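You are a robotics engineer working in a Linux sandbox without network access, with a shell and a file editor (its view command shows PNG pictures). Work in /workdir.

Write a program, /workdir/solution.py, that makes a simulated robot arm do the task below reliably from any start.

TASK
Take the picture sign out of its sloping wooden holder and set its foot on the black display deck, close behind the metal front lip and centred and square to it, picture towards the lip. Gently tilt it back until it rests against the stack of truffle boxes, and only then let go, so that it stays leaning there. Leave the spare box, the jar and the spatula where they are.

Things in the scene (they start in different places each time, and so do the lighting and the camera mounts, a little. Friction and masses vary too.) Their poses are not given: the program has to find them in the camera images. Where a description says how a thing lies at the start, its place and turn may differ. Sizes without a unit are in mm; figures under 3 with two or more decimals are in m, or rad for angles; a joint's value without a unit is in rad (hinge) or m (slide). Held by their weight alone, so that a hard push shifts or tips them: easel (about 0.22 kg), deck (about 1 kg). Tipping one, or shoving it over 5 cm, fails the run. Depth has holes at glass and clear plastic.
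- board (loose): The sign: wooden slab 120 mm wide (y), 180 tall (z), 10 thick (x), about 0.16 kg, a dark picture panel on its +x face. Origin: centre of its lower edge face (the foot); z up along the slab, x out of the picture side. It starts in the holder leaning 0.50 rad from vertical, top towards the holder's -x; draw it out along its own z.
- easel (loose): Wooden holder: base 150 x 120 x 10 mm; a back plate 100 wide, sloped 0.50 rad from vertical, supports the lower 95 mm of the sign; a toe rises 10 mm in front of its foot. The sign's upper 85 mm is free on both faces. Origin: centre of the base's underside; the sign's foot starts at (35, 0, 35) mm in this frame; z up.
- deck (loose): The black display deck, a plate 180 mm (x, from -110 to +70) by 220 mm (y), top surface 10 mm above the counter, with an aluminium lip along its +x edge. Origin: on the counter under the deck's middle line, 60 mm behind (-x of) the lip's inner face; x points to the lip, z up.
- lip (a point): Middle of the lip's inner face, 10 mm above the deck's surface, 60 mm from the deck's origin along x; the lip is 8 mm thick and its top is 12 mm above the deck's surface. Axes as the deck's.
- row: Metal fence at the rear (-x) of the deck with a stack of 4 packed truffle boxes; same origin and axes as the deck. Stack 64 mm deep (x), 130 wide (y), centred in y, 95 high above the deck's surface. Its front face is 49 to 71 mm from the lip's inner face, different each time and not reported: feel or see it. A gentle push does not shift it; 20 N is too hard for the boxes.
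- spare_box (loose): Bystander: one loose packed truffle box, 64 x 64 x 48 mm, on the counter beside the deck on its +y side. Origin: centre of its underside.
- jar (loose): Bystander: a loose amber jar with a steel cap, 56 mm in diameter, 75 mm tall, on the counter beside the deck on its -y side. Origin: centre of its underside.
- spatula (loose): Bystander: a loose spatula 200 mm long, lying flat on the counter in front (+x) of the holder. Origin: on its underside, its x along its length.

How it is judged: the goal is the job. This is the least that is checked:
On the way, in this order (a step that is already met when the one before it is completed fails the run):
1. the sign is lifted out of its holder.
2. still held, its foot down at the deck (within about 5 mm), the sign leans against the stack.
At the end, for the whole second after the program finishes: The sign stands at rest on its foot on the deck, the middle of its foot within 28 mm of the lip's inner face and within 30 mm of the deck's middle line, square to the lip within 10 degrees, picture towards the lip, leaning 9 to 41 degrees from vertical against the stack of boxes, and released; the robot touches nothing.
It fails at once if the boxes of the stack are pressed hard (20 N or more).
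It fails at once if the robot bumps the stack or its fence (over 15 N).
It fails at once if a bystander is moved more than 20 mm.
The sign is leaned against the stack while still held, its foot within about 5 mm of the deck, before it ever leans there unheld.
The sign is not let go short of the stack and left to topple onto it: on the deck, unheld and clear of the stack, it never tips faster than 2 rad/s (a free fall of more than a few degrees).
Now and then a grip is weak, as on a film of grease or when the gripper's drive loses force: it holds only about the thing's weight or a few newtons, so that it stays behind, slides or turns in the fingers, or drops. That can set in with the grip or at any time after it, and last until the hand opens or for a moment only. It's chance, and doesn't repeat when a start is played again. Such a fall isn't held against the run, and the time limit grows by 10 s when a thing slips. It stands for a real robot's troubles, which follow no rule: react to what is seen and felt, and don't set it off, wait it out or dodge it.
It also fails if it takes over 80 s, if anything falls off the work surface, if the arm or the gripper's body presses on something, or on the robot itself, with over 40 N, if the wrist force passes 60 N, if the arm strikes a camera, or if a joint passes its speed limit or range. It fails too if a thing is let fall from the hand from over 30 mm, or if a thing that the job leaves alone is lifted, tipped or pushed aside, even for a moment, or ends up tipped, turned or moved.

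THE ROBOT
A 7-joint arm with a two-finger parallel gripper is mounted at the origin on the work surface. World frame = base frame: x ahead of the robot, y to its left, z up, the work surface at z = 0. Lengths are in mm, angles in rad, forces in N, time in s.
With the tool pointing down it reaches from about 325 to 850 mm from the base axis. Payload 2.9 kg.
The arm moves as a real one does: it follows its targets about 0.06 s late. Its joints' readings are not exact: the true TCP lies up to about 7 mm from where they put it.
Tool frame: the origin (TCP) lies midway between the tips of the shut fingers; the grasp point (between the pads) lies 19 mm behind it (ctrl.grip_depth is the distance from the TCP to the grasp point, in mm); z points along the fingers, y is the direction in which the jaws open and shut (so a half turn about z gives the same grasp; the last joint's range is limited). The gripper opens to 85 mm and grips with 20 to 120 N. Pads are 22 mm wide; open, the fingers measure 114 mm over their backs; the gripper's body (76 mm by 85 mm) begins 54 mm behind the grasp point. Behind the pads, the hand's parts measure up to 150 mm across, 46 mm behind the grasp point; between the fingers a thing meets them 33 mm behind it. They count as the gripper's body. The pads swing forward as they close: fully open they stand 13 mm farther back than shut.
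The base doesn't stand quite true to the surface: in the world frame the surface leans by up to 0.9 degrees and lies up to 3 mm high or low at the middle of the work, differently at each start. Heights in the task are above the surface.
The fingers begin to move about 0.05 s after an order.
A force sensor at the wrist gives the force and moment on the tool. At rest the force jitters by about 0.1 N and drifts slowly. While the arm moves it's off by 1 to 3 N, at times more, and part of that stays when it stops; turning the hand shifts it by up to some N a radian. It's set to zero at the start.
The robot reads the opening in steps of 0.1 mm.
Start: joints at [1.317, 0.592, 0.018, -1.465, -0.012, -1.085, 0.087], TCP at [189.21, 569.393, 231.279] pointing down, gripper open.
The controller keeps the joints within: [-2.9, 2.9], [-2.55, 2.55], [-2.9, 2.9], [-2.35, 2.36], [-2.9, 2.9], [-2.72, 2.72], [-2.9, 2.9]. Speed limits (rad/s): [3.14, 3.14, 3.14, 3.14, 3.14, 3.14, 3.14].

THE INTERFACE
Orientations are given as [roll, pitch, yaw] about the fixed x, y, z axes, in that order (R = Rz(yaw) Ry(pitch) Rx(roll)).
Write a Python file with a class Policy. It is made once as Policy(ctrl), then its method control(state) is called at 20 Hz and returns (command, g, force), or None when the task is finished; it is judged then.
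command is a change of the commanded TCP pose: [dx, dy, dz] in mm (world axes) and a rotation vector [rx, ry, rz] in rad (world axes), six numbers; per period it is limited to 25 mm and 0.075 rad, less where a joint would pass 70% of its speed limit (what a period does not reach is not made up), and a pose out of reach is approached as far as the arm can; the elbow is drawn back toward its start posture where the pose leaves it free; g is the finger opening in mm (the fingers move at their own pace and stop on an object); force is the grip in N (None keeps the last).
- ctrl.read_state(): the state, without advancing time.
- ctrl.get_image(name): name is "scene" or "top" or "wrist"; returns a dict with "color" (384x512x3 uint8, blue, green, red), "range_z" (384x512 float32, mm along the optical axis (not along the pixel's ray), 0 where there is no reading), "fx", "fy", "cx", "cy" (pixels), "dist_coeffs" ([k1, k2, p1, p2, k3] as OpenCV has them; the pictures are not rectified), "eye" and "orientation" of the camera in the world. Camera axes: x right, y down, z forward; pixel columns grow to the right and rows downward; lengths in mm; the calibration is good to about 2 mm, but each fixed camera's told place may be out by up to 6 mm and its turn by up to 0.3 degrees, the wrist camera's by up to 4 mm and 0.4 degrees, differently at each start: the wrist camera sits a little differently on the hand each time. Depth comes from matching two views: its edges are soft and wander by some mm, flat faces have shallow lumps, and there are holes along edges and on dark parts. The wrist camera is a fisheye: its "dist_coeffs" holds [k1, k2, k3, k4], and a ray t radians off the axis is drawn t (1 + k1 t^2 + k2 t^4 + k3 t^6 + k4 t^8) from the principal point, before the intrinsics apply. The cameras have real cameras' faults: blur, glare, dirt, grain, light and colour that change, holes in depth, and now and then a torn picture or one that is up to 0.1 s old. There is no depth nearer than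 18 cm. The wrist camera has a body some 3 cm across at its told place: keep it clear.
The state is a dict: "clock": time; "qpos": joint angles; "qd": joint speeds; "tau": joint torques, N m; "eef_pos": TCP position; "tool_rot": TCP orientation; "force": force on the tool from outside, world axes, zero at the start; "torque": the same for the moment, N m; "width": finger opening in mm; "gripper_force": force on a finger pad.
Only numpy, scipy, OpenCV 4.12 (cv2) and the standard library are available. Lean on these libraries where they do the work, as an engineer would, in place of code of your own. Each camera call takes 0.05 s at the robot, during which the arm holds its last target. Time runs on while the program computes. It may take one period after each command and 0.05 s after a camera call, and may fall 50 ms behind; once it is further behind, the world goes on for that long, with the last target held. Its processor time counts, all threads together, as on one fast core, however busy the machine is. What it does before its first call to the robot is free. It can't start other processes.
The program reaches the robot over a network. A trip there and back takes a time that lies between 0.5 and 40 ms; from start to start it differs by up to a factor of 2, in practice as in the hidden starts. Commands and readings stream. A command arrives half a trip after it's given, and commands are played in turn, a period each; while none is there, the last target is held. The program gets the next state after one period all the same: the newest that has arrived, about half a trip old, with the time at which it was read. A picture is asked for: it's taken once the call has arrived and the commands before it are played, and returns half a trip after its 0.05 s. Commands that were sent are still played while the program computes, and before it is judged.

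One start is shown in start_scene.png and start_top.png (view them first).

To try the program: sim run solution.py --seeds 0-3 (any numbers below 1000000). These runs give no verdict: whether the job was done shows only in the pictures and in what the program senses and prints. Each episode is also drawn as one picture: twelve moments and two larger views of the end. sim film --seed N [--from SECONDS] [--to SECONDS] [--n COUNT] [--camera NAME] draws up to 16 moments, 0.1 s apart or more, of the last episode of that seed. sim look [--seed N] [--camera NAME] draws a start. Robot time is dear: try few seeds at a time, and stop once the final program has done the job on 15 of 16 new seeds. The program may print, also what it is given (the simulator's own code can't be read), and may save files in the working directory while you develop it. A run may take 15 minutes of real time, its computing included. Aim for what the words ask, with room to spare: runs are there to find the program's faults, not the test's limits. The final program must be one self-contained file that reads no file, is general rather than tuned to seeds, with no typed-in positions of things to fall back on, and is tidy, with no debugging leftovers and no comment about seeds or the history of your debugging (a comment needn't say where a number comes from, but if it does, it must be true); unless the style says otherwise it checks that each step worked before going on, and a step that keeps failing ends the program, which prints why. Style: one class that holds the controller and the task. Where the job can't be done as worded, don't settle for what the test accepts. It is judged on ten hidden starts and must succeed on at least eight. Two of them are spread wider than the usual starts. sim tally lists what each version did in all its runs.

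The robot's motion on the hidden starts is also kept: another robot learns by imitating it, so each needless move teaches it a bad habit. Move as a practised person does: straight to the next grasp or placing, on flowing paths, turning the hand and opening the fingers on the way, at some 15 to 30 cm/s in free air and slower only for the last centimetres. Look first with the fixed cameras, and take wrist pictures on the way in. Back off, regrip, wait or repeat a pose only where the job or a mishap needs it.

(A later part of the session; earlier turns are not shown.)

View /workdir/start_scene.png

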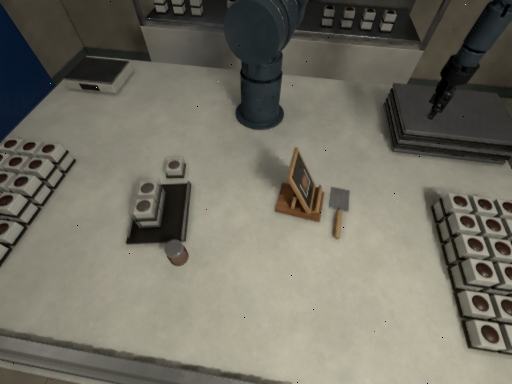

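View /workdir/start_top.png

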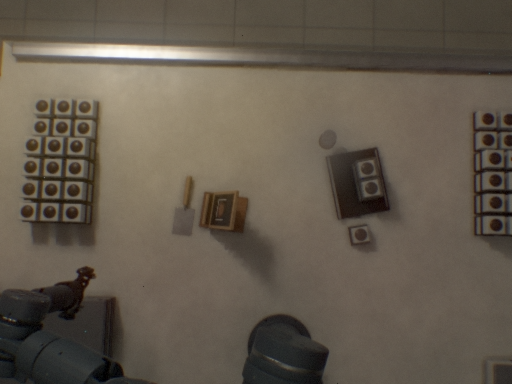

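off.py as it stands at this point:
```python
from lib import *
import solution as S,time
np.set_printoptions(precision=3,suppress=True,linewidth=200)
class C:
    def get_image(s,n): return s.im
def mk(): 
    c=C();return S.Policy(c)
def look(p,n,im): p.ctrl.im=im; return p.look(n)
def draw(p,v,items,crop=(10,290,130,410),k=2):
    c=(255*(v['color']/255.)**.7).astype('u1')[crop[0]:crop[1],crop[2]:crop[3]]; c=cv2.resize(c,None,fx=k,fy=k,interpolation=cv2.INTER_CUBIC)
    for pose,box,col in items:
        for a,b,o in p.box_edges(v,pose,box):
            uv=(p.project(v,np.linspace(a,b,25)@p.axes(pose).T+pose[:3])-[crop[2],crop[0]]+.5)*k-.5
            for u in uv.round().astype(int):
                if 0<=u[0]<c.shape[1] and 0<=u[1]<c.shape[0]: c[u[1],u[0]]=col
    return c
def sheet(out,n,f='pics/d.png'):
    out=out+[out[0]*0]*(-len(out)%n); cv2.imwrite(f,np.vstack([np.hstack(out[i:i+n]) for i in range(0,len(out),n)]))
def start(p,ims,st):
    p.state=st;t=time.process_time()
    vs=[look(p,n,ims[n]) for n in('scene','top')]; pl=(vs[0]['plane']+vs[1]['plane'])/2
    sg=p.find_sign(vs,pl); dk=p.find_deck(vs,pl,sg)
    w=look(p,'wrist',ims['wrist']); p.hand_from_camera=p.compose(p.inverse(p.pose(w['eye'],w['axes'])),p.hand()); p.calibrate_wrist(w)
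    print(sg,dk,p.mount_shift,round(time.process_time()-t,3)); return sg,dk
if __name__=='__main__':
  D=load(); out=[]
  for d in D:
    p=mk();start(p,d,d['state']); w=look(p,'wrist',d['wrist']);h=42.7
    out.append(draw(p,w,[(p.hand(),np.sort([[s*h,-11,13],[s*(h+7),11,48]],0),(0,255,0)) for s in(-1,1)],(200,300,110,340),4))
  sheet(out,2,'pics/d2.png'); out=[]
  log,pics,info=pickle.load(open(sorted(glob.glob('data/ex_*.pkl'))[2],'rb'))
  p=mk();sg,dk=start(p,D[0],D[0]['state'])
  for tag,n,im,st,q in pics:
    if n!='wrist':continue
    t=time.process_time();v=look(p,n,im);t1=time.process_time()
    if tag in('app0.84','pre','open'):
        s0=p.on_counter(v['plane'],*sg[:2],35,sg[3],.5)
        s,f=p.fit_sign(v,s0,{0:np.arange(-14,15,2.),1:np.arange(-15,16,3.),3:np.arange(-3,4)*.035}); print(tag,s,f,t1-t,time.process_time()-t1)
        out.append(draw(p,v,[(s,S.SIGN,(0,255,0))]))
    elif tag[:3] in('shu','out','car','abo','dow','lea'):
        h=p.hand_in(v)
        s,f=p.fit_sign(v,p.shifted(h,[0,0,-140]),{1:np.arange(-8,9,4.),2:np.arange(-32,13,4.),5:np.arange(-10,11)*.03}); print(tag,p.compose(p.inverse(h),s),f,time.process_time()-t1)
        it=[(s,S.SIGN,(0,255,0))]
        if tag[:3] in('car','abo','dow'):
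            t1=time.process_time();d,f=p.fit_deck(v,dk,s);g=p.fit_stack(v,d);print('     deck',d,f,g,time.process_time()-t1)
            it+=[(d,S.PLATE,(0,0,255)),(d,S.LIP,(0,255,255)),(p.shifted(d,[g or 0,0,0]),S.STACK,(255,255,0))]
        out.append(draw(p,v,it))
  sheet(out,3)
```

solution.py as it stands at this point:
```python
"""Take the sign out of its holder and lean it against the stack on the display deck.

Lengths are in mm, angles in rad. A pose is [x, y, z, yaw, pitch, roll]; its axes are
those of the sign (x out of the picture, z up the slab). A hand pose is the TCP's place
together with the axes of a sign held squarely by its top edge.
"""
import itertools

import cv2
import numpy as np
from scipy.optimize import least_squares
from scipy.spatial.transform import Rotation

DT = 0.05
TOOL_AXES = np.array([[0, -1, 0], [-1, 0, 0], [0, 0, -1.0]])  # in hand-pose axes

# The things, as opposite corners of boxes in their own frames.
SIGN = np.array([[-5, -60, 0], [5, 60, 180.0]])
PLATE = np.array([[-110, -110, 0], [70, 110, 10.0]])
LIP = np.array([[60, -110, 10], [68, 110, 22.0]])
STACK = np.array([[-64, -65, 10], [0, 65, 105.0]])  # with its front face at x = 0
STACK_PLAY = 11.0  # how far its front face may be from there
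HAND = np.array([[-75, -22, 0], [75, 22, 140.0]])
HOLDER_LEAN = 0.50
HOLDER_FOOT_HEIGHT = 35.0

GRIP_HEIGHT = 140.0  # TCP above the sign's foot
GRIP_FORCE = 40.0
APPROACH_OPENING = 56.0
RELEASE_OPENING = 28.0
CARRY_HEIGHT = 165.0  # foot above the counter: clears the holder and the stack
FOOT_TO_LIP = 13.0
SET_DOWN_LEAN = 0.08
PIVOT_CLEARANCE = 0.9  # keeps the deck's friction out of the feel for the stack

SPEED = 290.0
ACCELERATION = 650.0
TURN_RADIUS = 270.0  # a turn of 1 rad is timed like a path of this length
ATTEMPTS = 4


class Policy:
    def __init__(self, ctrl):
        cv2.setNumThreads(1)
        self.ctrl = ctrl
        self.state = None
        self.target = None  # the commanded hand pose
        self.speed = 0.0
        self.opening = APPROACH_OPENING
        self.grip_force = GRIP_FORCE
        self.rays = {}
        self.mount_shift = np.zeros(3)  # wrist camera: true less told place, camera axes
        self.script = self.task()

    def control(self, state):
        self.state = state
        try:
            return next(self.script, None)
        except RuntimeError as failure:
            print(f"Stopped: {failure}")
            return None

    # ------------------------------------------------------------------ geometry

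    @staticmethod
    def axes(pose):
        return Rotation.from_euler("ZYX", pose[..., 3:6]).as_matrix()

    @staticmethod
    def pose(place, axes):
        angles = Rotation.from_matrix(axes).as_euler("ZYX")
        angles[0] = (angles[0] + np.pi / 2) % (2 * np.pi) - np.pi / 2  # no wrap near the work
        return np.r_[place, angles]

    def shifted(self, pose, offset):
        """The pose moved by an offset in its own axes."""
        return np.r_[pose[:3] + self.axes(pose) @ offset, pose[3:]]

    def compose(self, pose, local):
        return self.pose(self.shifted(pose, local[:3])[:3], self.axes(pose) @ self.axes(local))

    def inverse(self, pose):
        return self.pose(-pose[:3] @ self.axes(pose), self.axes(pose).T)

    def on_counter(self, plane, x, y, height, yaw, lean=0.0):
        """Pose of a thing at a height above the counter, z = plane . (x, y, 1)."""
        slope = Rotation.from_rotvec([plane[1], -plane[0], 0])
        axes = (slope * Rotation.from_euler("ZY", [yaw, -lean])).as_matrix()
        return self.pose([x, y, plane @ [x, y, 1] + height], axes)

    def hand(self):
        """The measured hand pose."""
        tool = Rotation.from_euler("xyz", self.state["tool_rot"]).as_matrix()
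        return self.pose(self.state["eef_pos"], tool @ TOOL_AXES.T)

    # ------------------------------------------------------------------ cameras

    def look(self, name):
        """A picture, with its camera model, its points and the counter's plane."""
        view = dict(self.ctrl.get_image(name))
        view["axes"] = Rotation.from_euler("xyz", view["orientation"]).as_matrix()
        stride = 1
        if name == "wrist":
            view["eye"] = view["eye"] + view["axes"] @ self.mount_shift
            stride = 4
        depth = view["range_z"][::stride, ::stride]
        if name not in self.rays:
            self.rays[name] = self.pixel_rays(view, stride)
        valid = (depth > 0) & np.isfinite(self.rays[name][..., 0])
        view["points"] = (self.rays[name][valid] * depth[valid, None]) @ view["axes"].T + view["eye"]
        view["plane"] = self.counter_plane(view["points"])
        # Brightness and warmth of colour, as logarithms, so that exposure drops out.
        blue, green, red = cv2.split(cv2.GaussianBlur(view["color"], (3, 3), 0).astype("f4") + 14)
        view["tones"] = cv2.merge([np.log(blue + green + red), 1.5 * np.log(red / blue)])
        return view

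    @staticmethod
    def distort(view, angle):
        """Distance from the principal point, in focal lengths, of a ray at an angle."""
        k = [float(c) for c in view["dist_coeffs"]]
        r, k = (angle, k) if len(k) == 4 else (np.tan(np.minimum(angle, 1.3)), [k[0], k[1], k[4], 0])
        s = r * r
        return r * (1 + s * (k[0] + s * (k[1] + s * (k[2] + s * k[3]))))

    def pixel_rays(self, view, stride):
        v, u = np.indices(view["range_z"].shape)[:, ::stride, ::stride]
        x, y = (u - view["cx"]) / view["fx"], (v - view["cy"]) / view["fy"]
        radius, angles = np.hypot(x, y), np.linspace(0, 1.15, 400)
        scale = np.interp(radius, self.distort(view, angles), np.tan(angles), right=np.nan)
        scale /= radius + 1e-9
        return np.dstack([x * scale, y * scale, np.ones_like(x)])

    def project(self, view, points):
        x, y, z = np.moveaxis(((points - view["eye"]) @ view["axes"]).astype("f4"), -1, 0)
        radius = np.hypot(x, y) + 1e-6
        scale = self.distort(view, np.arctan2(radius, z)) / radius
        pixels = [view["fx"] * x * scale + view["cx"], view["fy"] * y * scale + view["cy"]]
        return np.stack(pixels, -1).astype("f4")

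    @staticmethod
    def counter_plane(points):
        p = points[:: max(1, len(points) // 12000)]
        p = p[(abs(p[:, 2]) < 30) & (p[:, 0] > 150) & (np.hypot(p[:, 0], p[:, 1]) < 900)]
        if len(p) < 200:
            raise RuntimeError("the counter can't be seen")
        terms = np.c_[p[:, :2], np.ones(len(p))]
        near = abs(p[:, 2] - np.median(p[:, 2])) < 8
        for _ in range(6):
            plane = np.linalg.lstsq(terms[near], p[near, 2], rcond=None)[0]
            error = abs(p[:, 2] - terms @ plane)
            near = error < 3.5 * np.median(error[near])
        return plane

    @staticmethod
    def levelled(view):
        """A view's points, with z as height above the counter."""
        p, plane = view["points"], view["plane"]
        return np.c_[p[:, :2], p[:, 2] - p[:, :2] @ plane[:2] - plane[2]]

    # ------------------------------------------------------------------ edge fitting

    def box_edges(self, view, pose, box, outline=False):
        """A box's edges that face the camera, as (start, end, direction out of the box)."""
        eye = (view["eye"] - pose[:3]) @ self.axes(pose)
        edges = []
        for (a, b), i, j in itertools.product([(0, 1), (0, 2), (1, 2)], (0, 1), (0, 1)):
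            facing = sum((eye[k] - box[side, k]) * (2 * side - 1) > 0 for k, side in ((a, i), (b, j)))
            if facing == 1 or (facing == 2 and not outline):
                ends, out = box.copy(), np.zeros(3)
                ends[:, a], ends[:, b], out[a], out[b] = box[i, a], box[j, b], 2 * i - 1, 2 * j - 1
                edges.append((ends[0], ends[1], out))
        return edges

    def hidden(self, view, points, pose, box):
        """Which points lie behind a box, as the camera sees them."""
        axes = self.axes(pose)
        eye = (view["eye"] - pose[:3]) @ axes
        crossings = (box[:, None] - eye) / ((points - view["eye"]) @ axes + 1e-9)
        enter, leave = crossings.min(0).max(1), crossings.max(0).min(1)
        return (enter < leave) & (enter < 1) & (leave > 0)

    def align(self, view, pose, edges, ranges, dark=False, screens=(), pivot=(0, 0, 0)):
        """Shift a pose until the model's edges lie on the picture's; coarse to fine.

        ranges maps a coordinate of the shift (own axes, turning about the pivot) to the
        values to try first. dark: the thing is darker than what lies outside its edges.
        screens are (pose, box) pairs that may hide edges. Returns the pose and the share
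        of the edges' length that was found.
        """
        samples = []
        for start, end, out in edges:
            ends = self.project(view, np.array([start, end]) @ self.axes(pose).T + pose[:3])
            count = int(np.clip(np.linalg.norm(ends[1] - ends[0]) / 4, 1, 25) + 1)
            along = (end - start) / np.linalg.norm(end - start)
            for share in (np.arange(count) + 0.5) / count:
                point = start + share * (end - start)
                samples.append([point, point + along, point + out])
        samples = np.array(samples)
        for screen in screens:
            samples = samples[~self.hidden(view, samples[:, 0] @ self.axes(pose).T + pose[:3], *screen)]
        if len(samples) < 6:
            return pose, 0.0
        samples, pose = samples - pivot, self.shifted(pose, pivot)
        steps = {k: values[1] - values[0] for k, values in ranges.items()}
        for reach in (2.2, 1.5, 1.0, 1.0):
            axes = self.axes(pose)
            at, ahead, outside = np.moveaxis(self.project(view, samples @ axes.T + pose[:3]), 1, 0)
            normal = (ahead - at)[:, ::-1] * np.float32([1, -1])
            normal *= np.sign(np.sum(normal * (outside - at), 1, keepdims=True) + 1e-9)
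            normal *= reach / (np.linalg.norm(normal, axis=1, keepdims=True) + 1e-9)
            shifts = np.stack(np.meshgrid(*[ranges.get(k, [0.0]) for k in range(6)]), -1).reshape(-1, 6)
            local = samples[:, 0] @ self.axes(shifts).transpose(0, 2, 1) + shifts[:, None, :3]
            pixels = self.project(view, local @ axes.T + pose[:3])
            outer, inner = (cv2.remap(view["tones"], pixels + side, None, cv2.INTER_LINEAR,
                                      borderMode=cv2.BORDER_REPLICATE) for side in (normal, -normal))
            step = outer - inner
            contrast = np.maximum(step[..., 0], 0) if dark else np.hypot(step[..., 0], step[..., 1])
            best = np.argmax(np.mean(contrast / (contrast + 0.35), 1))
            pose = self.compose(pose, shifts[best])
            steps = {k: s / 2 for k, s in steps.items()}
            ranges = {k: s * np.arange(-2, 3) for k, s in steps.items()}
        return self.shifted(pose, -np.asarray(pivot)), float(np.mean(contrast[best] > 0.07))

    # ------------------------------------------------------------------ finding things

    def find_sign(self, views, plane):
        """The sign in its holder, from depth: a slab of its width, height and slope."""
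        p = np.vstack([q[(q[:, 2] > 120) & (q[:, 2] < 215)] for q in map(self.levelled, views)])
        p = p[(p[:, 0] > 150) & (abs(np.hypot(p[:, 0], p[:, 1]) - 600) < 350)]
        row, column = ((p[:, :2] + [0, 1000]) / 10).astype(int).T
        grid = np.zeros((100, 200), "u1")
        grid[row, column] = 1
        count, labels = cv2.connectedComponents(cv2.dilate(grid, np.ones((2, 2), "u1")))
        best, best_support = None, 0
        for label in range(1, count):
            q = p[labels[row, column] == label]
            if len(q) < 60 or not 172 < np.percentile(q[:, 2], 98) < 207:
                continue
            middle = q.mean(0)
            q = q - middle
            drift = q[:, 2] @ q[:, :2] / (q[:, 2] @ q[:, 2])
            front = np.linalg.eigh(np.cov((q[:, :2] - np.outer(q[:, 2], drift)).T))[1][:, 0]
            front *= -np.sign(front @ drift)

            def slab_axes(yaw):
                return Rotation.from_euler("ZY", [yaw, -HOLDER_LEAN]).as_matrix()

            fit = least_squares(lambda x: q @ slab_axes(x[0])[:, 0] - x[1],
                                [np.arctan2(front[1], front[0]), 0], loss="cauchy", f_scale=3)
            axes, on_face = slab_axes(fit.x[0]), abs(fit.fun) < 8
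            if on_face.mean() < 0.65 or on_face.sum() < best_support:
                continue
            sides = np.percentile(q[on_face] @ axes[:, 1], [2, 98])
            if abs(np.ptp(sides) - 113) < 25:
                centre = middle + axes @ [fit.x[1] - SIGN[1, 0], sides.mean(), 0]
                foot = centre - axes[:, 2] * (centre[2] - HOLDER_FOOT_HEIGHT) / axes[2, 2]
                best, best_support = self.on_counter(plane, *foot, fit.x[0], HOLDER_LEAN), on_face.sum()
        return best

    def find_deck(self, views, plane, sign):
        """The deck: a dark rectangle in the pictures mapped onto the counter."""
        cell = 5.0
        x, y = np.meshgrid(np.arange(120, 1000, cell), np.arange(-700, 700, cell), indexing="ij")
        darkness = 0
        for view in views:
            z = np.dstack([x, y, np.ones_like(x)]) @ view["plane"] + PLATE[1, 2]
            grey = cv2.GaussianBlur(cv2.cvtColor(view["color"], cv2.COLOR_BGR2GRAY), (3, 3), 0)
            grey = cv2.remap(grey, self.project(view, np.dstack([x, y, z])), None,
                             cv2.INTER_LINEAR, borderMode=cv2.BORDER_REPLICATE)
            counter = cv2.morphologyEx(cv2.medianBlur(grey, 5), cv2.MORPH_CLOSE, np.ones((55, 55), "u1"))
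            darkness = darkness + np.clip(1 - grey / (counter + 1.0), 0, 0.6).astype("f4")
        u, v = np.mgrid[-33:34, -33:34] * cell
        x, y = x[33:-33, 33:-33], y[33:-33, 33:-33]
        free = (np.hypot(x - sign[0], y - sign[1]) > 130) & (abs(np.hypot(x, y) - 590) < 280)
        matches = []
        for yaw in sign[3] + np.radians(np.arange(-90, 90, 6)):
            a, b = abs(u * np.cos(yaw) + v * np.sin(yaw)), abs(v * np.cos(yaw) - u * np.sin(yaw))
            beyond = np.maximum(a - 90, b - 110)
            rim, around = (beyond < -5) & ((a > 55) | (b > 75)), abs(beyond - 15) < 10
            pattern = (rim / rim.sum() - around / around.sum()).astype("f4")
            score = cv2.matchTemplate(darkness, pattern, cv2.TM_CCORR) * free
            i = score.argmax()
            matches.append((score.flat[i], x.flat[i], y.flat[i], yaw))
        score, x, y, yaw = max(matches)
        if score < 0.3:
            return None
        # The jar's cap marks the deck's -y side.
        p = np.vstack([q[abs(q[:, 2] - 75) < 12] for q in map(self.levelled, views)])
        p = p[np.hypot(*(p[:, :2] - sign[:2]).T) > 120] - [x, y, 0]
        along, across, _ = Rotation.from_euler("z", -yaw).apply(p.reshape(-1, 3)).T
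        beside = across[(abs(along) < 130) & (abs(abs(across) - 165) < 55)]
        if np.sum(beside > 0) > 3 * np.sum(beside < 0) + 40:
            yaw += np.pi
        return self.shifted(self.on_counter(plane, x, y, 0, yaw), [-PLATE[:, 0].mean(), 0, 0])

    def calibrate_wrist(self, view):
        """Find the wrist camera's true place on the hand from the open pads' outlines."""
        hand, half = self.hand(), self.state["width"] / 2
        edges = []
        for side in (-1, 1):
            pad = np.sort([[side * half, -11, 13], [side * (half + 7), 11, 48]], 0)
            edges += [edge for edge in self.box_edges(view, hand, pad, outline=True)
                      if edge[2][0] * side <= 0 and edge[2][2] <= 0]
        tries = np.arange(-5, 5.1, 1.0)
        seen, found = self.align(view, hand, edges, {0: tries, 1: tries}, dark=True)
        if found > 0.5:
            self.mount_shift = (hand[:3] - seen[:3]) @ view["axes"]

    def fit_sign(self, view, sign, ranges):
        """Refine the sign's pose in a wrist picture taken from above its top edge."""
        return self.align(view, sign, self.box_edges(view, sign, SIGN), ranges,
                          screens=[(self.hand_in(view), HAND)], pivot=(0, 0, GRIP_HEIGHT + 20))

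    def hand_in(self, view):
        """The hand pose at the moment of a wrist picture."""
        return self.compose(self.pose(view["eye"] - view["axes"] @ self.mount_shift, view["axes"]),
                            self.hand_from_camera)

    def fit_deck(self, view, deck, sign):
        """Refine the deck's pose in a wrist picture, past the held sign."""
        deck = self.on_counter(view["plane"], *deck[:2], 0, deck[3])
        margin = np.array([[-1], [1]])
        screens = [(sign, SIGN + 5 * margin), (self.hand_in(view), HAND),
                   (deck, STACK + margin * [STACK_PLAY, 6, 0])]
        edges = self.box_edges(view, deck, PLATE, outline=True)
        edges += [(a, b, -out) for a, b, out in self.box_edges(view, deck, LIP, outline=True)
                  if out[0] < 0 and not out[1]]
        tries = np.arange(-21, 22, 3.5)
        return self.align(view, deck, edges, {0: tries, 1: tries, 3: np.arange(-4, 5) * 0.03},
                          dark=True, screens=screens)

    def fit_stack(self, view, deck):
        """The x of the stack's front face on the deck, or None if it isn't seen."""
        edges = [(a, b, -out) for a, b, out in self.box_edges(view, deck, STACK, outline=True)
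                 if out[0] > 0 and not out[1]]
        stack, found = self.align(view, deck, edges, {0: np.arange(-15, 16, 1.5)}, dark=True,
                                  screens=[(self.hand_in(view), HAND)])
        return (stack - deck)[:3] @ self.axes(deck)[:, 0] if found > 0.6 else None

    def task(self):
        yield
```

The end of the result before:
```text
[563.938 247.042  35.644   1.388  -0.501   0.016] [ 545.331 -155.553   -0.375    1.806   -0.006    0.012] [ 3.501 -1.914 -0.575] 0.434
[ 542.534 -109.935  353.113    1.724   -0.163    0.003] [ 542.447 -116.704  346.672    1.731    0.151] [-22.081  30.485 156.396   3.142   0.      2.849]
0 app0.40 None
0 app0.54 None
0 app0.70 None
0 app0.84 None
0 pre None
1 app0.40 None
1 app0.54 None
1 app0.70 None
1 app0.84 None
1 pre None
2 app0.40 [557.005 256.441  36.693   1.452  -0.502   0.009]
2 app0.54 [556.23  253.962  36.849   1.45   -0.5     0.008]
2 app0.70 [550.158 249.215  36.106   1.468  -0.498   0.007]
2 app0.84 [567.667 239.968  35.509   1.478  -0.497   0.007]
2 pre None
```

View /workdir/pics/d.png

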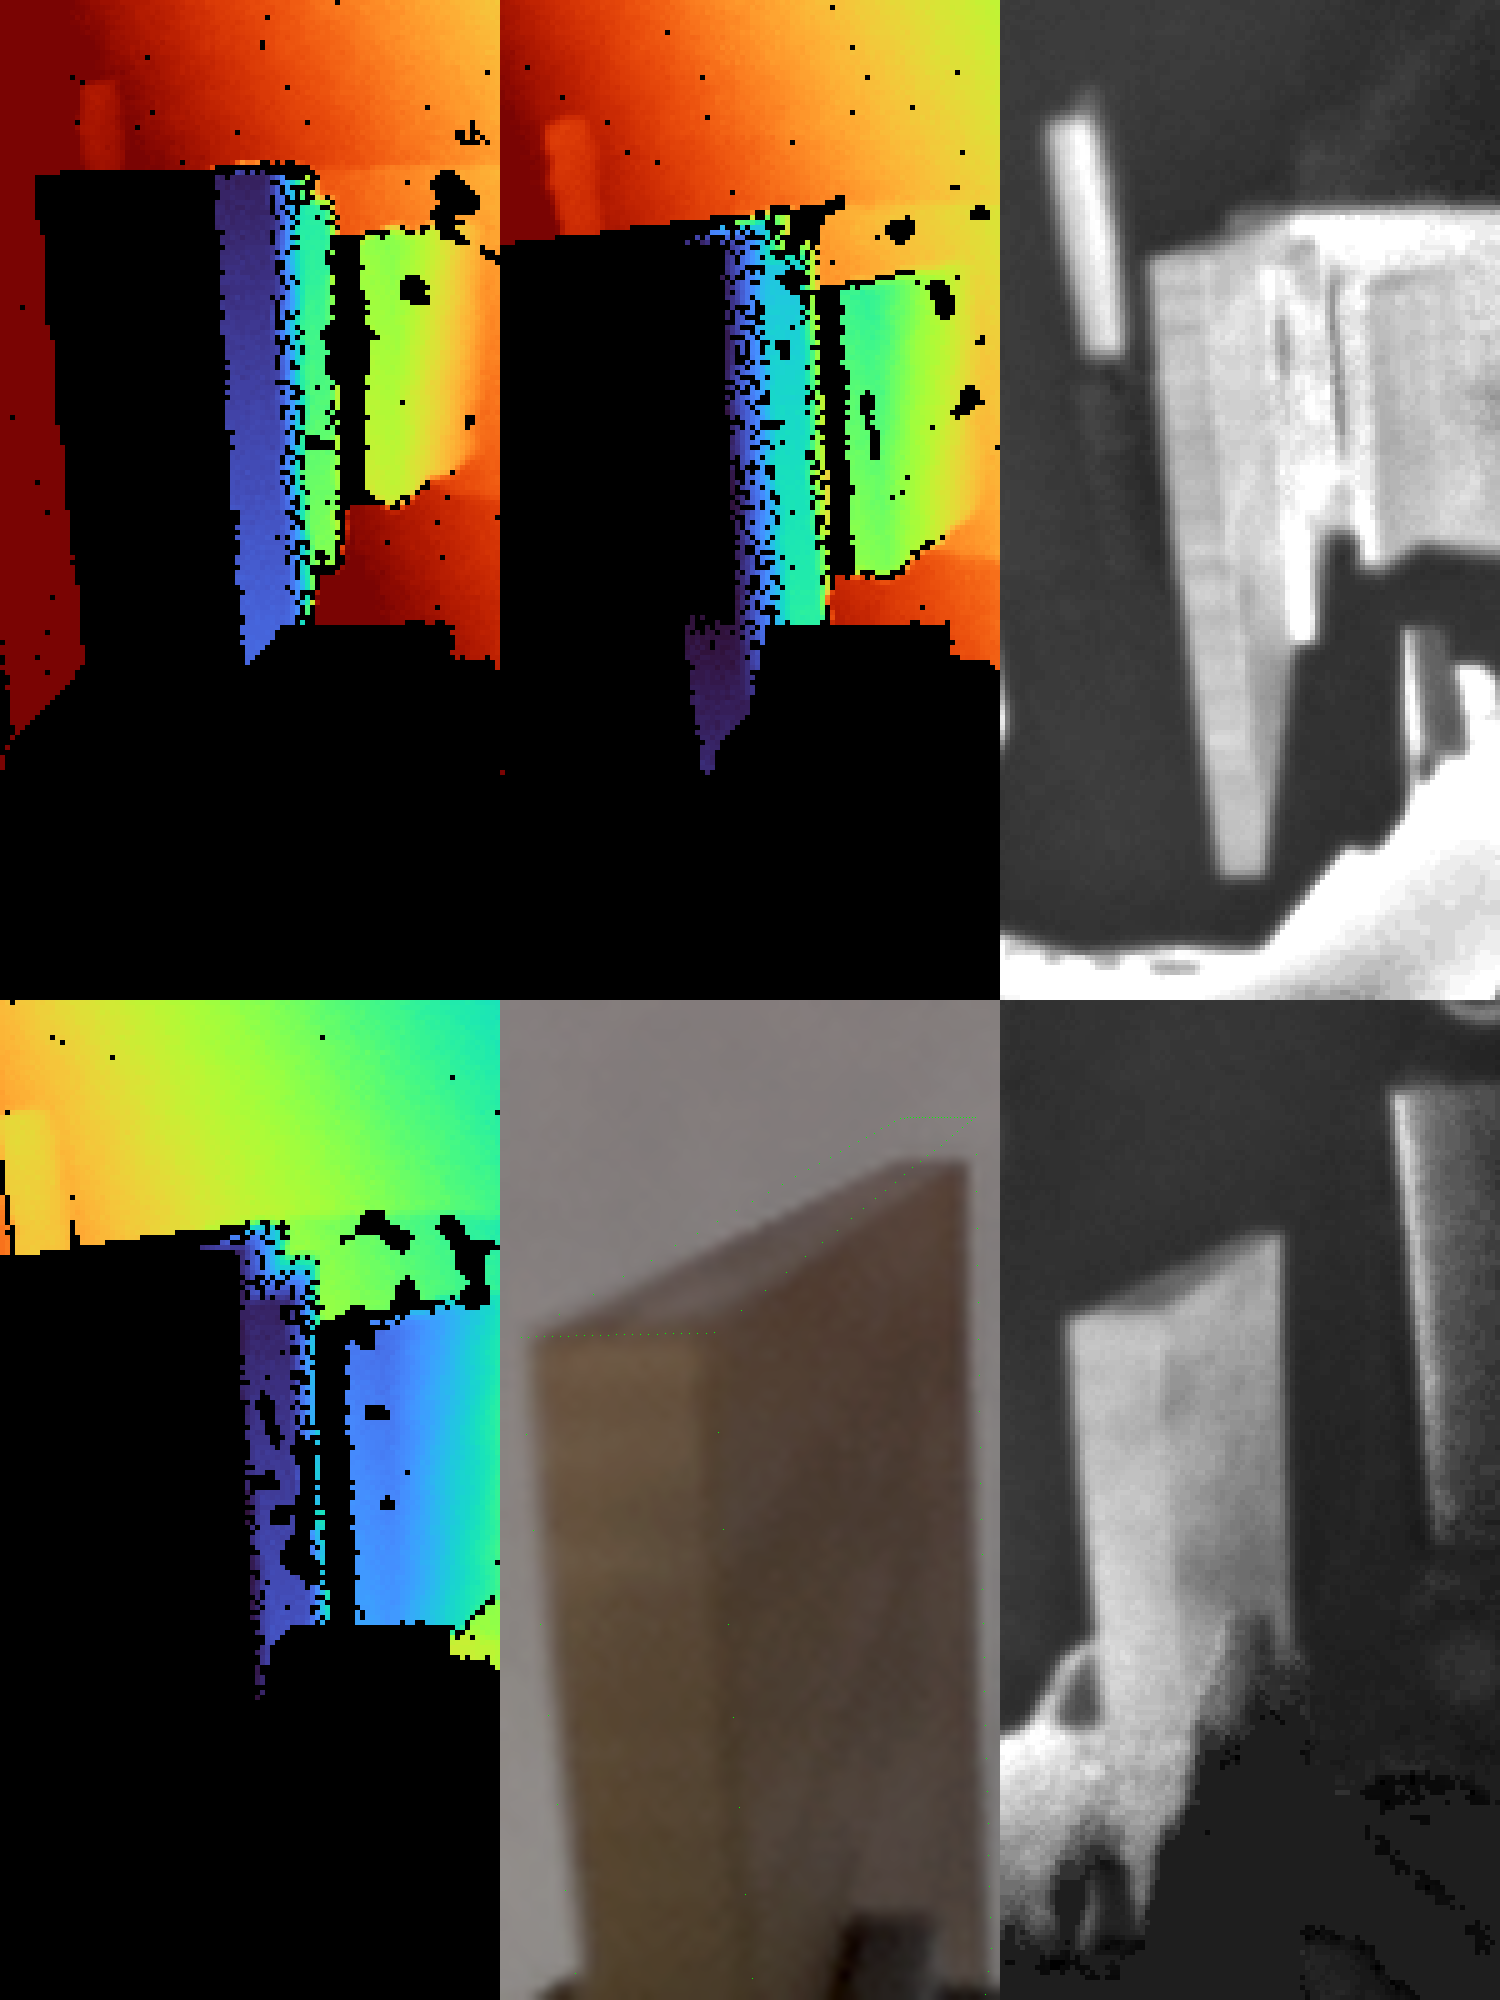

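```bash
cd /workdir; python3 - <<'E'
s=open('solution.py').read()
s=s.replace('''        """A box's edges that face the camera, as (start, end, direction out of the box)."""''','''        """A box's visible edges, as (start, end, direction out of the box, is on the outline)."""''')
s=s.replace("edges.append((ends[0], ends[1], out))","edges.append((ends[0], ends[1], out, facing == 1))")
s=s.replace('''        values to try first. dark: the thing is darker than what lies outside its edges.
''','''        values to try first. Inside its outline the thing is dark, or else the colour of wood.
''')
s=s.replace('''        samples = []
        for start, end, out in edges:''','''        samples, outline = [], []
        for start, end, out, on_outline in edges:''')
s=s.replace('''point + out])
        samples = np.array(samples)
        for screen in screens:
            samples = samples[~self.hidden(view, samples[:, 0] @ self.axes(pose).T + pose[:3], *screen)]
''','''point + out])
                outline.append(on_outline)
        samples, outline = np.reshape(samples, (-1, 3, 3)), np.array(outline)
        for screen in screens:
            seen = ~self.hidden(view, samples[:, 0] @ self.axes(pose).T + pose[:3], *screen)
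            samples, outline = samples[seen], outline[seen]
''')
s=s.replace('''            step = outer - inner
            contrast = np.maximum(step[..., 0], 0) if dark else np.hypot(step[..., 0], step[..., 1])
''','''            brighter, warmer = np.moveaxis(outer - inner, -1, 0)
            if dark:
                contrast = np.maximum(brighter, 0)
            else:
                contrast = np.where(outline, np.maximum(-warmer, 0), abs(warmer) / 4) + abs(brighter) / 4
''')
s=s.replace("[(a, b, -out) for a, b, out in","[(a, b, -out, True) for a, b, out, _ in")
s=s[:s.index("    def task(self):")]+'''    # ------------------------------------------------------------------ moving

    def command(self, pose):
        """The order that takes the commanded hand pose to a new one in one period."""
        turn = Rotation.from_matrix(self.axes(pose) @ self.axes(self.target).T).as_rotvec()
        step = pose[:3] - self.target[:3]
        self.target, self.speed = pose, np.linalg.norm(step) / DT
        return np.r_[step, turn], self.opening, self.grip_force

    def path(self, waypoints, rounding=0.0, end_speed=0.0, top_speed=SPEED, slow=(0.0, SPEED)):
        """Poses, one per period, along straight legs with rounded corners.

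        slow is (length, speed): a lower speed limit for the last part of the way.
        """
        weight = np.array([1, 1, 1, TURN_RADIUS, TURN_RADIUS, TURN_RADIUS])
        corners = np.array([self.target, *waypoints])
        t = np.linspace(0, 1, 25)[1:, None]
        poses = [corners[:1]]
        for before, corner, after in zip(corners, corners[1:], corners[2:]):
            enter, leave = (corner + (other - corner) * min(0.5, rounding / (np.linalg.norm((other - corner)[:3]) + 1e-6))
                            for other in (before, after))
            poses.append(poses[-1][-1] * (1 - t) + enter * t)
            poses.append(enter * (1 - t) ** 2 + 2 * corner * t * (1 - t) + leave * t ** 2)
        poses = np.vstack(poses + [poses[-1][-1] * (1 - t) + corners[-1] * t])
        steps = np.diff(poses, axis=0) * weight
        length = np.r_[0, np.cumsum(np.linalg.norm(steps.reshape(-1, 2, 3), axis=2).max(1) + 1e-6)]

        def along(distances):
            return np.stack([np.interp(distances, length, column) for column in poses.T], 1)

        s, ds = np.linspace(0, length[-1], max(int(length[-1] / 4), 4), retstep=True)
        bend = np.linalg.norm(np.diff(along(s)[:, :3], 2, axis=0), axis=1) / ds ** 2
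        limit = np.minimum(top_speed, np.sqrt(1.5 * ACCELERATION / (np.r_[0, bend, 0] + 1e-9)))
        limit = np.where(s > s[-1] - slow[0], np.minimum(limit, slow[1]), limit)
        limit[0], limit[-1] = self.speed, end_speed
        speed = np.sqrt(np.min(limit ** 2 + 2 * ACCELERATION * abs(s[:, None] - s), axis=1))
        times = np.r_[0, np.cumsum(2 * ds / (speed[1:] + speed[:-1]))]
        periods = int(np.ceil(times[-1] / DT))
        return along(np.interp(np.arange(1, periods + 1) * times[-1] / periods, times, s))

    def move(self, *args, **limits):
        for pose in self.path(*args, **limits):
            yield self.command(pose)

    def load(self):
        """Force and moment on the tool in hand-pose axes, as one vector."""
        return (np.array([self.state["force"], self.state["torque"]]) @ self.axes(self.hand())).ravel()

    def holding(self):
        return 6 < self.state["width"] < 14

    # ------------------------------------------------------------------ the task

    def task(self):
        self.target = self.hand()
        wrist = self.look("wrist")
        self.hand_from_camera = self.compose(self.inverse(self.pose(wrist["eye"], wrist["axes"])), self.hand())
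        self.calibrate_wrist(wrist)
        sign, deck = self.survey()
        sign = yield from self.grasp(sign)
        deck, held, face = yield from self.carry(sign, deck)
        held, spot = yield from self.set_down(deck, held)
        yield from self.lean_back(deck, held, spot, face)
        yield from self.let_go(deck, held)

    def survey(self):
        """Find the sign and the deck with the fixed cameras."""
        for _ in range(ATTEMPTS):
            views = [self.look("scene"), self.look("top")]
            plane = np.mean([view["plane"] for view in views], 0)
            sign = self.find_sign(views, plane)
            deck = None if sign is None else self.find_deck(views, plane, sign)
            if deck is not None:
                return sign, deck
        raise RuntimeError("the sign in its holder or the deck can't be found")

    def grasp(self, sign):
        """Come down along the slab and grip its top edge; returns the sign's pose."""
        self.opening = APPROACH_OPENING
        yield from self.move([self.shifted(sign, [0, 0, 285]), self.shifted(sign, [0, 0, 205])],
                             rounding=70, end_speed=80)
        view = self.look("wrist")
        sign = self.on_counter(view["plane"], *sign[:2], HOLDER_FOOT_HEIGHT, sign[3], HOLDER_LEAN)
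        tries = np.arange(-16, 17, 2.0)
        seen, found = self.fit_sign(view, sign, {0: tries, 1: tries[::2], 3: np.arange(-4, 5) * 0.03})
        top = self.shifted(seen, [0, 0, SIGN[1, 2]])
        print('sign',np.round(sign,3),np.round(seen,3),found)
        normal = self.axes(seen)[:, 1]
        sign = self.on_counter(view["plane"], *sign[:2], HOLDER_FOOT_HEIGHT, np.arctan2(-normal[0], normal[1]), HOLDER_LEAN)
        sign = self.shifted(sign, (top - self.shifted(sign, [0, 0, SIGN[1, 2]]))[:3] @ self.axes(sign) * [1, 1, 0])
        way = self.path([self.shifted(sign, [0, 0, 175]), self.shifted(sign, [0, 0, GRIP_HEIGHT])], rounding=15, top_speed=150)
        for left, pose in zip(range(len(way), 0, -1), way):
            self.opening = min(APPROACH_OPENING, 22 + 5 * left)
            yield self.command(pose)
        for _ in range(20):
            self.opening = max(self.opening - 4, 0)
            yield self.command(self.target)
            if self.opening == 0 and (self.state["gripper_force"] > GRIP_FORCE / 2):
                break
        return sign

    def hand_for(self, sign, held):
        return self.compose(sign, self.inverse(held))

    def carry(self, sign, deck):
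        held = np.array([0, 0, -GRIP_HEIGHT, 0, 0, 0.0])
        def above(height):
            return self.compose(deck, np.array([LIP[0, 0] - FOOT_TO_LIP, 0, height, 0, -SET_DOWN_LEAN, 0]))
        draw = (CARRY_HEIGHT - HOLDER_FOOT_HEIGHT) / np.cos(HOLDER_LEAN)
        way = [self.shifted(sign, [0, 0, draw]), above(CARRY_HEIGHT), above(95)]
        yield from self.move([self.hand_for(pose, held) for pose in way], rounding=55, end_speed=80)
        view = self.look("wrist")
        hand = self.hand_in(view)
        seen, found = self.fit_sign(view, self.compose(hand, held), {1: np.arange(-8, 9, 4.0), 2: np.arange(-32, 13, 4.0), 5: np.arange(-10, 11) * 0.03})
        held = self.compose(self.inverse(hand), seen)
        d0=deck
        deck, f2 = self.fit_deck(view, deck, seen)
        face = self.fit_stack(view, deck)
        print('held',np.round(held,3),found,'deck',np.round(deck,3),np.round(deck-d0,3),f2,face)
        return deck, held, face

    def stance(self, deck, held, spot, lean):
        """Hand pose for the sign at a lean, its foot's rear edge at spot (x, z) on the deck."""
        edge = self.compose(deck, np.array([spot[0], 0, spot[1], 0, -lean, 0]))
        return self.hand_for(self.shifted(edge, [SIGN[1, 0], 0, 0]), held)

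    def foot_height(self, deck, held):
        edge = self.shifted(self.compose(self.hand(), held), [SIGN[0, 0], 0, 0])
        return (edge - deck)[:3] @ self.axes(deck)[:, 2]

    def set_down(self, deck, held):
        x, z = LIP[0, 0] - FOOT_TO_LIP + SIGN[0, 0], PLATE[1, 2] + 7
        lean = SET_DOWN_LEAN
        yield from self.move([self.stance(deck, held, (x, 45), lean), self.stance(deck, held, (x, z), lean)], rounding=20, end_speed=15, top_speed=150, slow=(8, 50))
        loads, heights = [], []
        while z > -15:
            z -= 0.6
            lean = min(lean + 0.005, 0.17)
            yield self.command(self.stance(deck, held, (x, z), lean))
            loads.append(self.load()); heights.append(self.foot_height(deck, held))
            if len(loads) > 2 and loads[-1][2] - np.median(loads[-10:-1], 0)[2] > 3:
                break
        self.lean = lean
        self.free = np.median(loads[-10:-1], 0)
        print('touch', z, heights[-1], loads[-1]-self.free)
        return held, (x, heights[-1])

    def lean_back(self, deck, held, spot, face):
        x, z = spot[0], spot[1] + PIVOT_CLEARANCE
        lean = self.lean
        expected = np.arctan2(x - face, 95)
        least = np.inf
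        while lean < expected + 0.1:
            lean += DT * np.clip(2.5 * (expected - 0.05 - lean), 0.09, 0.3)
            yield self.command(self.stance(deck, held, (x, z), lean))
            load = self.load()
            if lean > expected - 0.07:
                least = min(least, -load[4])
                if -load[4] - least > 0.25:
                    break
        print('stack', expected, lean, self.compose(self.inverse(deck),self.compose(self.hand(),held)).round(3))
        self.mark=1
        base = load[2]
        for i in range(12):
            yield self.command(self.shifted(self.target, [0, 0, -0.25]))
            if self.load()[2] - base > 2.5: break
        print('seat', i)

    def let_go(self, deck, held):
        sign = self.compose(self.hand(), held)
        self.opening = RELEASE_OPENING
        for _ in range(10):
            yield self.command(self.target)
            if self.state["width"] > RELEASE_OPENING - 8:
                break
        yield from self.move([self.shifted(self.target, [0, 0, 75])])
        view = self.look("wrist")
        seen, found = self.fit_sign(view, sign, {0: np.arange(-12, 13, 2.0), 1: np.arange(-4, 5, 4.0), 4: np.arange(-4, 5) * 0.03})
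        print('end', self.compose(self.inverse(deck), seen).round(3), found)
'''
open('solution.py','w').write(s)
E
cat > hook.py <<'E'

import pickle as _pk, time as _t
_P=Policy
class Policy(_P):
    def __init__(s,ctrl):
        s._log=[];s._pics=[];s._fits=[]
        class C:
            def get_image(_,n):
                im=ctrl.get_image(n); s._pics.append((len(s._log),n,im)); return im
            def __getattr__(_,k): return getattr(ctrl,k)
        _P.__init__(s,C())
    def align(s,view,pose,edges,ranges,**k):
        r=_P.align(s,view,pose,edges,ranges,**k)
        s._fits.append((len(s._pics)-1,pose,edges,r,view['eye'])); return r
    def control(s,st):
        try: r=_P.control(s,st)
        except Exception:
            import traceback; print(traceback.format_exc()); r=None
        g=s.script; names=[]
        while g is not None and hasattr(g,'gi_code'): names.append(g.gi_code.co_name); g=g.gi_yieldfrom
        s._log.append((dict(st),s.target,'/'.join(names[1:]),s.opening,s.load(),s.hand()))
        if r is None:
            f='data/r_%d.pkl'%(_t.time()*1000%1e8); print(f); _pk.dump((s._log,s._pics,s._fits),open(f,'wb'))
        return r
E
cat > go.sh <<'E'
cat solution.py hook.py > dev.py; sim run dev.py --seeds $1
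E
OMP_NUM_THREADS=1 python3 off.py | tail -18
```

```text
[563.938 247.042  35.644   1.388  -0.501   0.016] [ 545.331 -155.553   -0.375    1.806   -0.006    0.012] [ 3.501 -1.914 -0.575] 0.103
Traceback (most recent call last):
  File "/workdir/off.py", line 29, in <module>
    out.append(draw(p,w,[(p.hand(),np.sort([[s*h,-11,13],[s*(h+7),11,48]],0),(0,255,0)) for s in(-1,1)],(200,300,110,340),4))
               ~~~~^^^^^^^^^^^^^^^^^^^^^^^^^^^^^^^^^^^^^^^^^^^^^^^^^^^^^^^^^^^^^^^^^^^^^^^^^^^^^^^^^^^^^^^^^^^^^^^^^^^^^^^^^
  File "/workdir/off.py", line 12, in draw
    for a,b,o in p.box_edges(v,pose,box):
        ^^^^^
ValueError: too many values to unpack (expected 3)
```

```bash
cd /workdir; sed -i 's/for a,b,o in/for a,b,o,_ in/' off.py; OMP_NUM_THREADS=1 python3 off.py | tail -18
python3 - <<'E'
from off import *
p=mk();p.target=np.array([189,569,231,2.82,0,0.]);sg=np.array([563.9,247,35.6,1.39,-.5,0.01])
t=time.process_time();w=p.path([p.shifted(sg,[0,0,285]),p.shifted(sg,[0,0,205])],rounding=70,end_speed=80);print(time.process_time()-t)
print(np.c_[w[1:],np.linalg.norm(np.diff(w[:,:3],axis=0),axis=1)][::2])
E
```

```text
app0.84 [562.214 246.603  35.119   1.479  -0.495  -0.039] 0.7258064516129032 0.0036435109999999327 0.012156865000000128
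pre [557.754 240.434  31.367   1.439  -0.497  -0.02 ] 0.8181818181818182 0.0036798510000000118 0.012437114999999999
open [560.595 239.389  31.094   1.44   -0.497  -0.02 ] 0.6557377049180327 0.0033981319999998316 0.013182125000000156
shut [  -0.       0.911 -143.495   -0.       0.      -0.004] 0.6833333333333333 0.014251785999999989
out [  -0.       1.015 -143.485   -0.       0.      -0.   ] 0.5 0.014323556000000126
carry0.40 [  -0.      -9.414 -144.409    0.       0.      -0.034] 0.6 0.012111285000000027
     deck [ 550.434 -160.616    2.348    1.829    0.003    0.007] 0.7976190476190477 -10.499999999999988 0.019300187999999885
carry0.60 [   0.       6.618 -141.854    0.       0.       0.038] 0.75 0.014235516000000059
     deck [ 549.502 -160.413    2.337    1.833    0.003    0.009] 0.851063829787234 -9.937499999999984 0.02020973799999992
carry0.74 [   0.       6.573 -141.856   -0.       0.       0.037] 0.8666666666666667 0.012451844999999961
     deck [ 547.991 -159.469    2.12     1.825    0.003    0.009] 0.9833333333333333 -10.875000000000016 0.01407775499999997
carry0.87 [  -0.       6.019 -141.89     0.       0.       0.034] 0.8166666666666667 0.011799773999999985
     deck [ 549.138 -158.7      1.754    1.833    0.002    0.008] 0.95 -10.874999999999982 0.014714976000000046
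above [  -0.       5.944 -141.393    0.       0.       0.034] 0.7833333333333333 0.011632014000000135
     deck [ 548.602 -158.382    1.537    1.829    0.001    0.008] 0.9661016949152542 -11.062500000000016 0.014309005999999957
down [  -0.       4.759 -141.925    0.       0.       0.026] 0.7833333333333333 0.012495365000000147
     deck [ 548.294 -158.93     1.356    1.836    0.001    0.008] 0.9322033898305084 -10.687499999999988 0.015243955999999947
lean [  -0.     -47.245 -149.049   -0.       0.      -0.251] 0.4666666666666667 0.012950975000000087
0.0015735510000000064
[[191.177 566.184 231.337   2.811  -0.003   0.      1.788]
 [196.721 559.01  232.196   2.789  -0.011   0.      5.452]
 [206.328 546.58  233.684   2.75   -0.025   0.      8.679]
 [219.812 529.133 235.773   2.695  -0.044   0.001  11.852]
 [236.686 507.3   238.386   2.627  -0.068   0.001  14.292]
 [254.101 484.768 241.084   2.556  -0.092   0.002  14.302]
 [271.515 462.236 243.781   2.486  -0.117   0.002  14.302]
 [288.929 439.704 246.478   2.415  -0.141   0.003  14.302]
 [306.343 417.172 249.176   2.345  -0.166   0.003  14.302]
 [323.757 394.641 251.873   2.274  -0.191   0.004  14.302]
 [341.171 372.109 254.57    2.204  -0.215   0.004  14.302]
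 [358.585 349.577 257.268   2.133  -0.24    0.005  14.302]
 [376.    327.045 259.965   2.063  -0.265   0.005  14.302]
 [393.414 304.513 262.662   1.992  -0.289   0.006  14.302]
 [410.828 281.982 265.36    1.922  -0.314   0.006  14.302]
 [428.242 259.45  268.057   1.851  -0.339   0.007  14.302]
 [445.656 236.918 270.754   1.781  -0.363   0.007  14.302]
 [463.07  214.386 273.452   1.71   -0.388   0.008  14.302]
 [480.484 191.855 276.149   1.64   -0.413   0.008  14.302]
 [497.898 169.323 278.846   1.569  -0.437   0.009  14.302]
 [514.655 148.525 280.069   1.502  -0.461   0.009  12.677]
 [528.607 133.738 277.155   1.447  -0.48    0.01    9.496]
 [538.601 126.695 269.552   1.41   -0.493   0.01    6.666]
 [544.119 127.929 257.391   1.392  -0.499   0.01    7.31 ]
 [546.074 136.497 240.445   1.39   -0.5     0.01   10.241]
 [547.397 144.699 225.24    1.39   -0.5     0.01    7.884]
 [548.245 149.956 215.495   1.39   -0.5     0.01    4.793]]
```

```bash
cd /workdir; python3 - <<'E'
s=open('solution.py').read()
s=s.replace("screens=(), pivot=(0, 0, 0)):","screens=(), pivot=np.zeros(6)):")
s=s.replace("ranges maps a coordinate of the shift (own axes, turning about the pivot) to the\n        values to try first.","ranges maps a coordinate of the shift, in the frame of the pivot (a pose on the thing),\n        to the values to try first.")
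s=s.replace("samples, pose = samples - pivot, self.shifted(pose, pivot)","samples, pose = (samples - pivot[:3]) @ self.axes(pivot), self.compose(pose, pivot)")
s=s.replace("return self.shifted(pose, -np.asarray(pivot)),","return self.compose(pose, self.inverse(pivot)),")
a=s.index("    def fit_sign(");b=s.index("    def hand_in(")
s=s[:a]+'''    def fit_in_holder(self, view, sign):
        """Refine the pose of the sign in its holder, in a wrist picture from above its top."""
        sign = self.on_counter(view["plane"], *sign[:2], HOLDER_FOOT_HEIGHT, sign[3], HOLDER_LEAN)
        tries = np.arange(-18, 19, 2.0)
        return self.align(view, sign, self.box_edges(view, sign, SIGN),
                          {0: tries, 1: tries[::2], 3: np.arange(-5, 6) * 0.03},
                          pivot=np.array([0, 0, SIGN[1, 2], 0, HOLDER_LEAN, 0]))

    def fit_sign(self, view, sign, ranges):
        """Refine the sign's pose in a wrist picture taken from above its top edge."""
        return self.align(view, sign, self.box_edges(view, sign, SIGN), ranges,
                          screens=[(self.hand_in(view), HAND)], pivot=np.array([0, 0, GRIP_HEIGHT + 20, 0, 0, 0]))

'''+s[b:]
a=s.index('''        sign = self.on_counter(view["plane"], *sign[:2], HOLDER_FOOT_HEIGHT, sign[3], HOLDER_LEAN)
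        tries = np.arange(-16''');b=s.index("        way = self.path([self.shifted(sign, [0, 0, 175])")
s=s[:a]+'''        seen, found = self.fit_in_holder(view, sign)
        print('sign',np.round(seen,3),np.round(seen-sign,3),found)
        sign = seen
'''+s[b:]
s=s.replace("import itertools\n","import itertools\n").replace("DT = 0.05","np.set_printoptions(suppress=True,linewidth=200)\nDT = 0.05")
open('solution.py','w').write(s)
s=open('off.py').read()
s=s.replace("p.fit_sign(v,s0,{0:np.arange(-14,15,2.),1:np.arange(-15,16,3.),3:np.arange(-3,4)*.035})","p.fit_in_holder(v,sg)")
open('off.py','w').write(s)
E
OMP_NUM_THREADS=1 python3 off.py | tail -18 | head -4; bash go.sh 0-3
```

```text
app0.84 [557.86  248.016  35.549   1.456  -0.497   0.007] 0.7628865979381443 0.0031526709999998292 0.022736699000000193
pre [559.331 247.9    35.502   1.444  -0.497   0.006] 0.7009345794392523 0.0034341609999999356 0.025481060000000166
open [558.902 248.447  35.529   1.445  -0.498   0.006] 0.5075757575757576 0.0033044409999998248 0.0314529520000002
shut [  -0.       0.911 -143.495   -0.       0.      -0.004] 0.6833333333333333 0.01335806500000003
seed 0: ran (14.66 s)
  peaks (forces smoothed over 0.04 s; joint_speed as a share of its limit): {'wrist_N': 17.97, 'joint_speed': 0.35}
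  printed:
    sign [705.888 -27.408  39.075   1.652  -0.509  -0.008] [ 4.731  2.924 -3.881 -0.008  0.003 -0.009] 0.5333333333333333
    held [   0.       7.459 -145.951    0.       0.       0.015] 0.6379310344827587 deck [592.701 313.427   7.309   1.173  -0.017  -0.003] [-0.73  15.292 -4.711  0.038 -0.007 -0.01 ] 0.8793103448275862 9.187499999999972
    touch -1.5999999999999948 5.3230056750197 [ 0.75747924  0.32214101 11.10021085  0.69265413 -0.08456065 -0.03875484]
    stack 0.33256625849889004 0.3567223347146593 [49.295 -3.201  6.752 -0.003 -0.347 -0.007]
    seat 11
    end [55.398 -3.863  9.176 -0.002 -0.408 -0.007] 0.9230769230769231
    data/r_14052957.pkl
seed 1: ran (12.46 s)
  peaks (forces smoothed over 0.04 s; joint_speed as a share of its limit): {'wrist_N': 7.74, 'joint_speed': 0.23}
  printed:
    sign [559.296 247.847  35.37    1.446  -0.497   0.006] [-1.838  0.252 -0.309  0.053  0.004 -0.009] 0.7735849056603774
    held [  -0.     0.5 -141.5    0.     0.     0. ] 0.85 deck [ 548.342 -159.366    1.829    1.827    0.002    0.008] [ 3.117 -3.787  2.147  0.015  0.008 -0.003] 0.9833333333333333 -10.68750000000001
    touch 2.6000000000000054 5.11618009714287 [-0.63972701 -0.60668392  3.68129256  0.03047948 -0.05211665 -0.00839579]
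    stack 0.5063720446151306 0.5008904595581594 [45.876 -1.272  8.784 -0.002 -0.495  0.   ]
    seat 11
    end [55.992 -3.286 12.325 -0.001 -0.593 -0.002] 0.9642857142857143
    data/r_14050815.pkl
seed 2: ran (14.21 s)
  peaks (forces smoothed over 0.04 s; joint_speed as a share of its limit): {'wrist_N': 5.34, 'joint_speed': 0.31}
  printed:
    sign [ 563.959 -118.42    31.613    1.185   -0.503   -0.004] [ 1.55  -0.639 -1.733  0.005  0.011 -0.005] 0.5
    held [   0.       3.959 -137.929    0.       0.       0.015] 0.6724137931034483 deck [486.527 207.414   1.256   1.225  -0.01   -0.007] [-1.095  8.925 -1.073  0.045  0.005 -0.008] 0.8813559322033898 3.562500000000034
    touch 6.800000000000004 9.919785980281494 [ 0.47417504 -0.3650324   3.93748839 -0.03534706  0.07012574 -0.0025087 ]
    stack 0.38447011626323063 0.4275570717961785 [50.036 -2.062 15.318 -0.001 -0.422 -0.006]
    seat 11
    end [58.875  1.947 19.46   0.    -0.506 -0.011] 0.6981132075471698
    data/r_14051391.pkl
seed 3: ran (13.36 s)
  peaks (forces smoothed over 0.04 s; joint_speed as a share of its limit): {'wrist_N': 16.08, 'joint_speed': 0.23}
  printed:
    sign [488.156 294.191  36.325   1.29   -0.511  -0.021] [ 4.51   3.117  2.891 -0.001 -0.005 -0.006] 0.6862745098039216
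    held [   0.       3.504 -142.496    0.       0.       0.   ] 0.7758620689655172 deck [ 537.519 -255.411    0.281    1.568   -0.003   -0.019] [ 1.122  4.638  2.082  0.068  0.    -0.004] 0.8813559322033898 -8.062499999999984
    touch 0.20000000000000528 6.212054888175045 [ 3.82441351 -0.45819197 16.39214473  0.47480841 -1.44340554 -0.09155169]
    stack 0.48499297371904937 0.530919439072271 [49.616 -2.992 12.01  -0.001 -0.526 -0.006]
    seat 11
    end [59.218 -0.295 14.97   0.    -0.609 -0.006] 0.8823529411764706
    data/r_14051316.pkl
seed 0 drawn, picture: /workdir/pics/film_15_0.png
seed 1 drawn, picture: /workdir/pics/film_15_1.png
seed 2 drawn, picture: /workdir/pics/film_15_2.png
seed 3 drawn, picture: /workdir/pics/film_15_3.png
4 run
```

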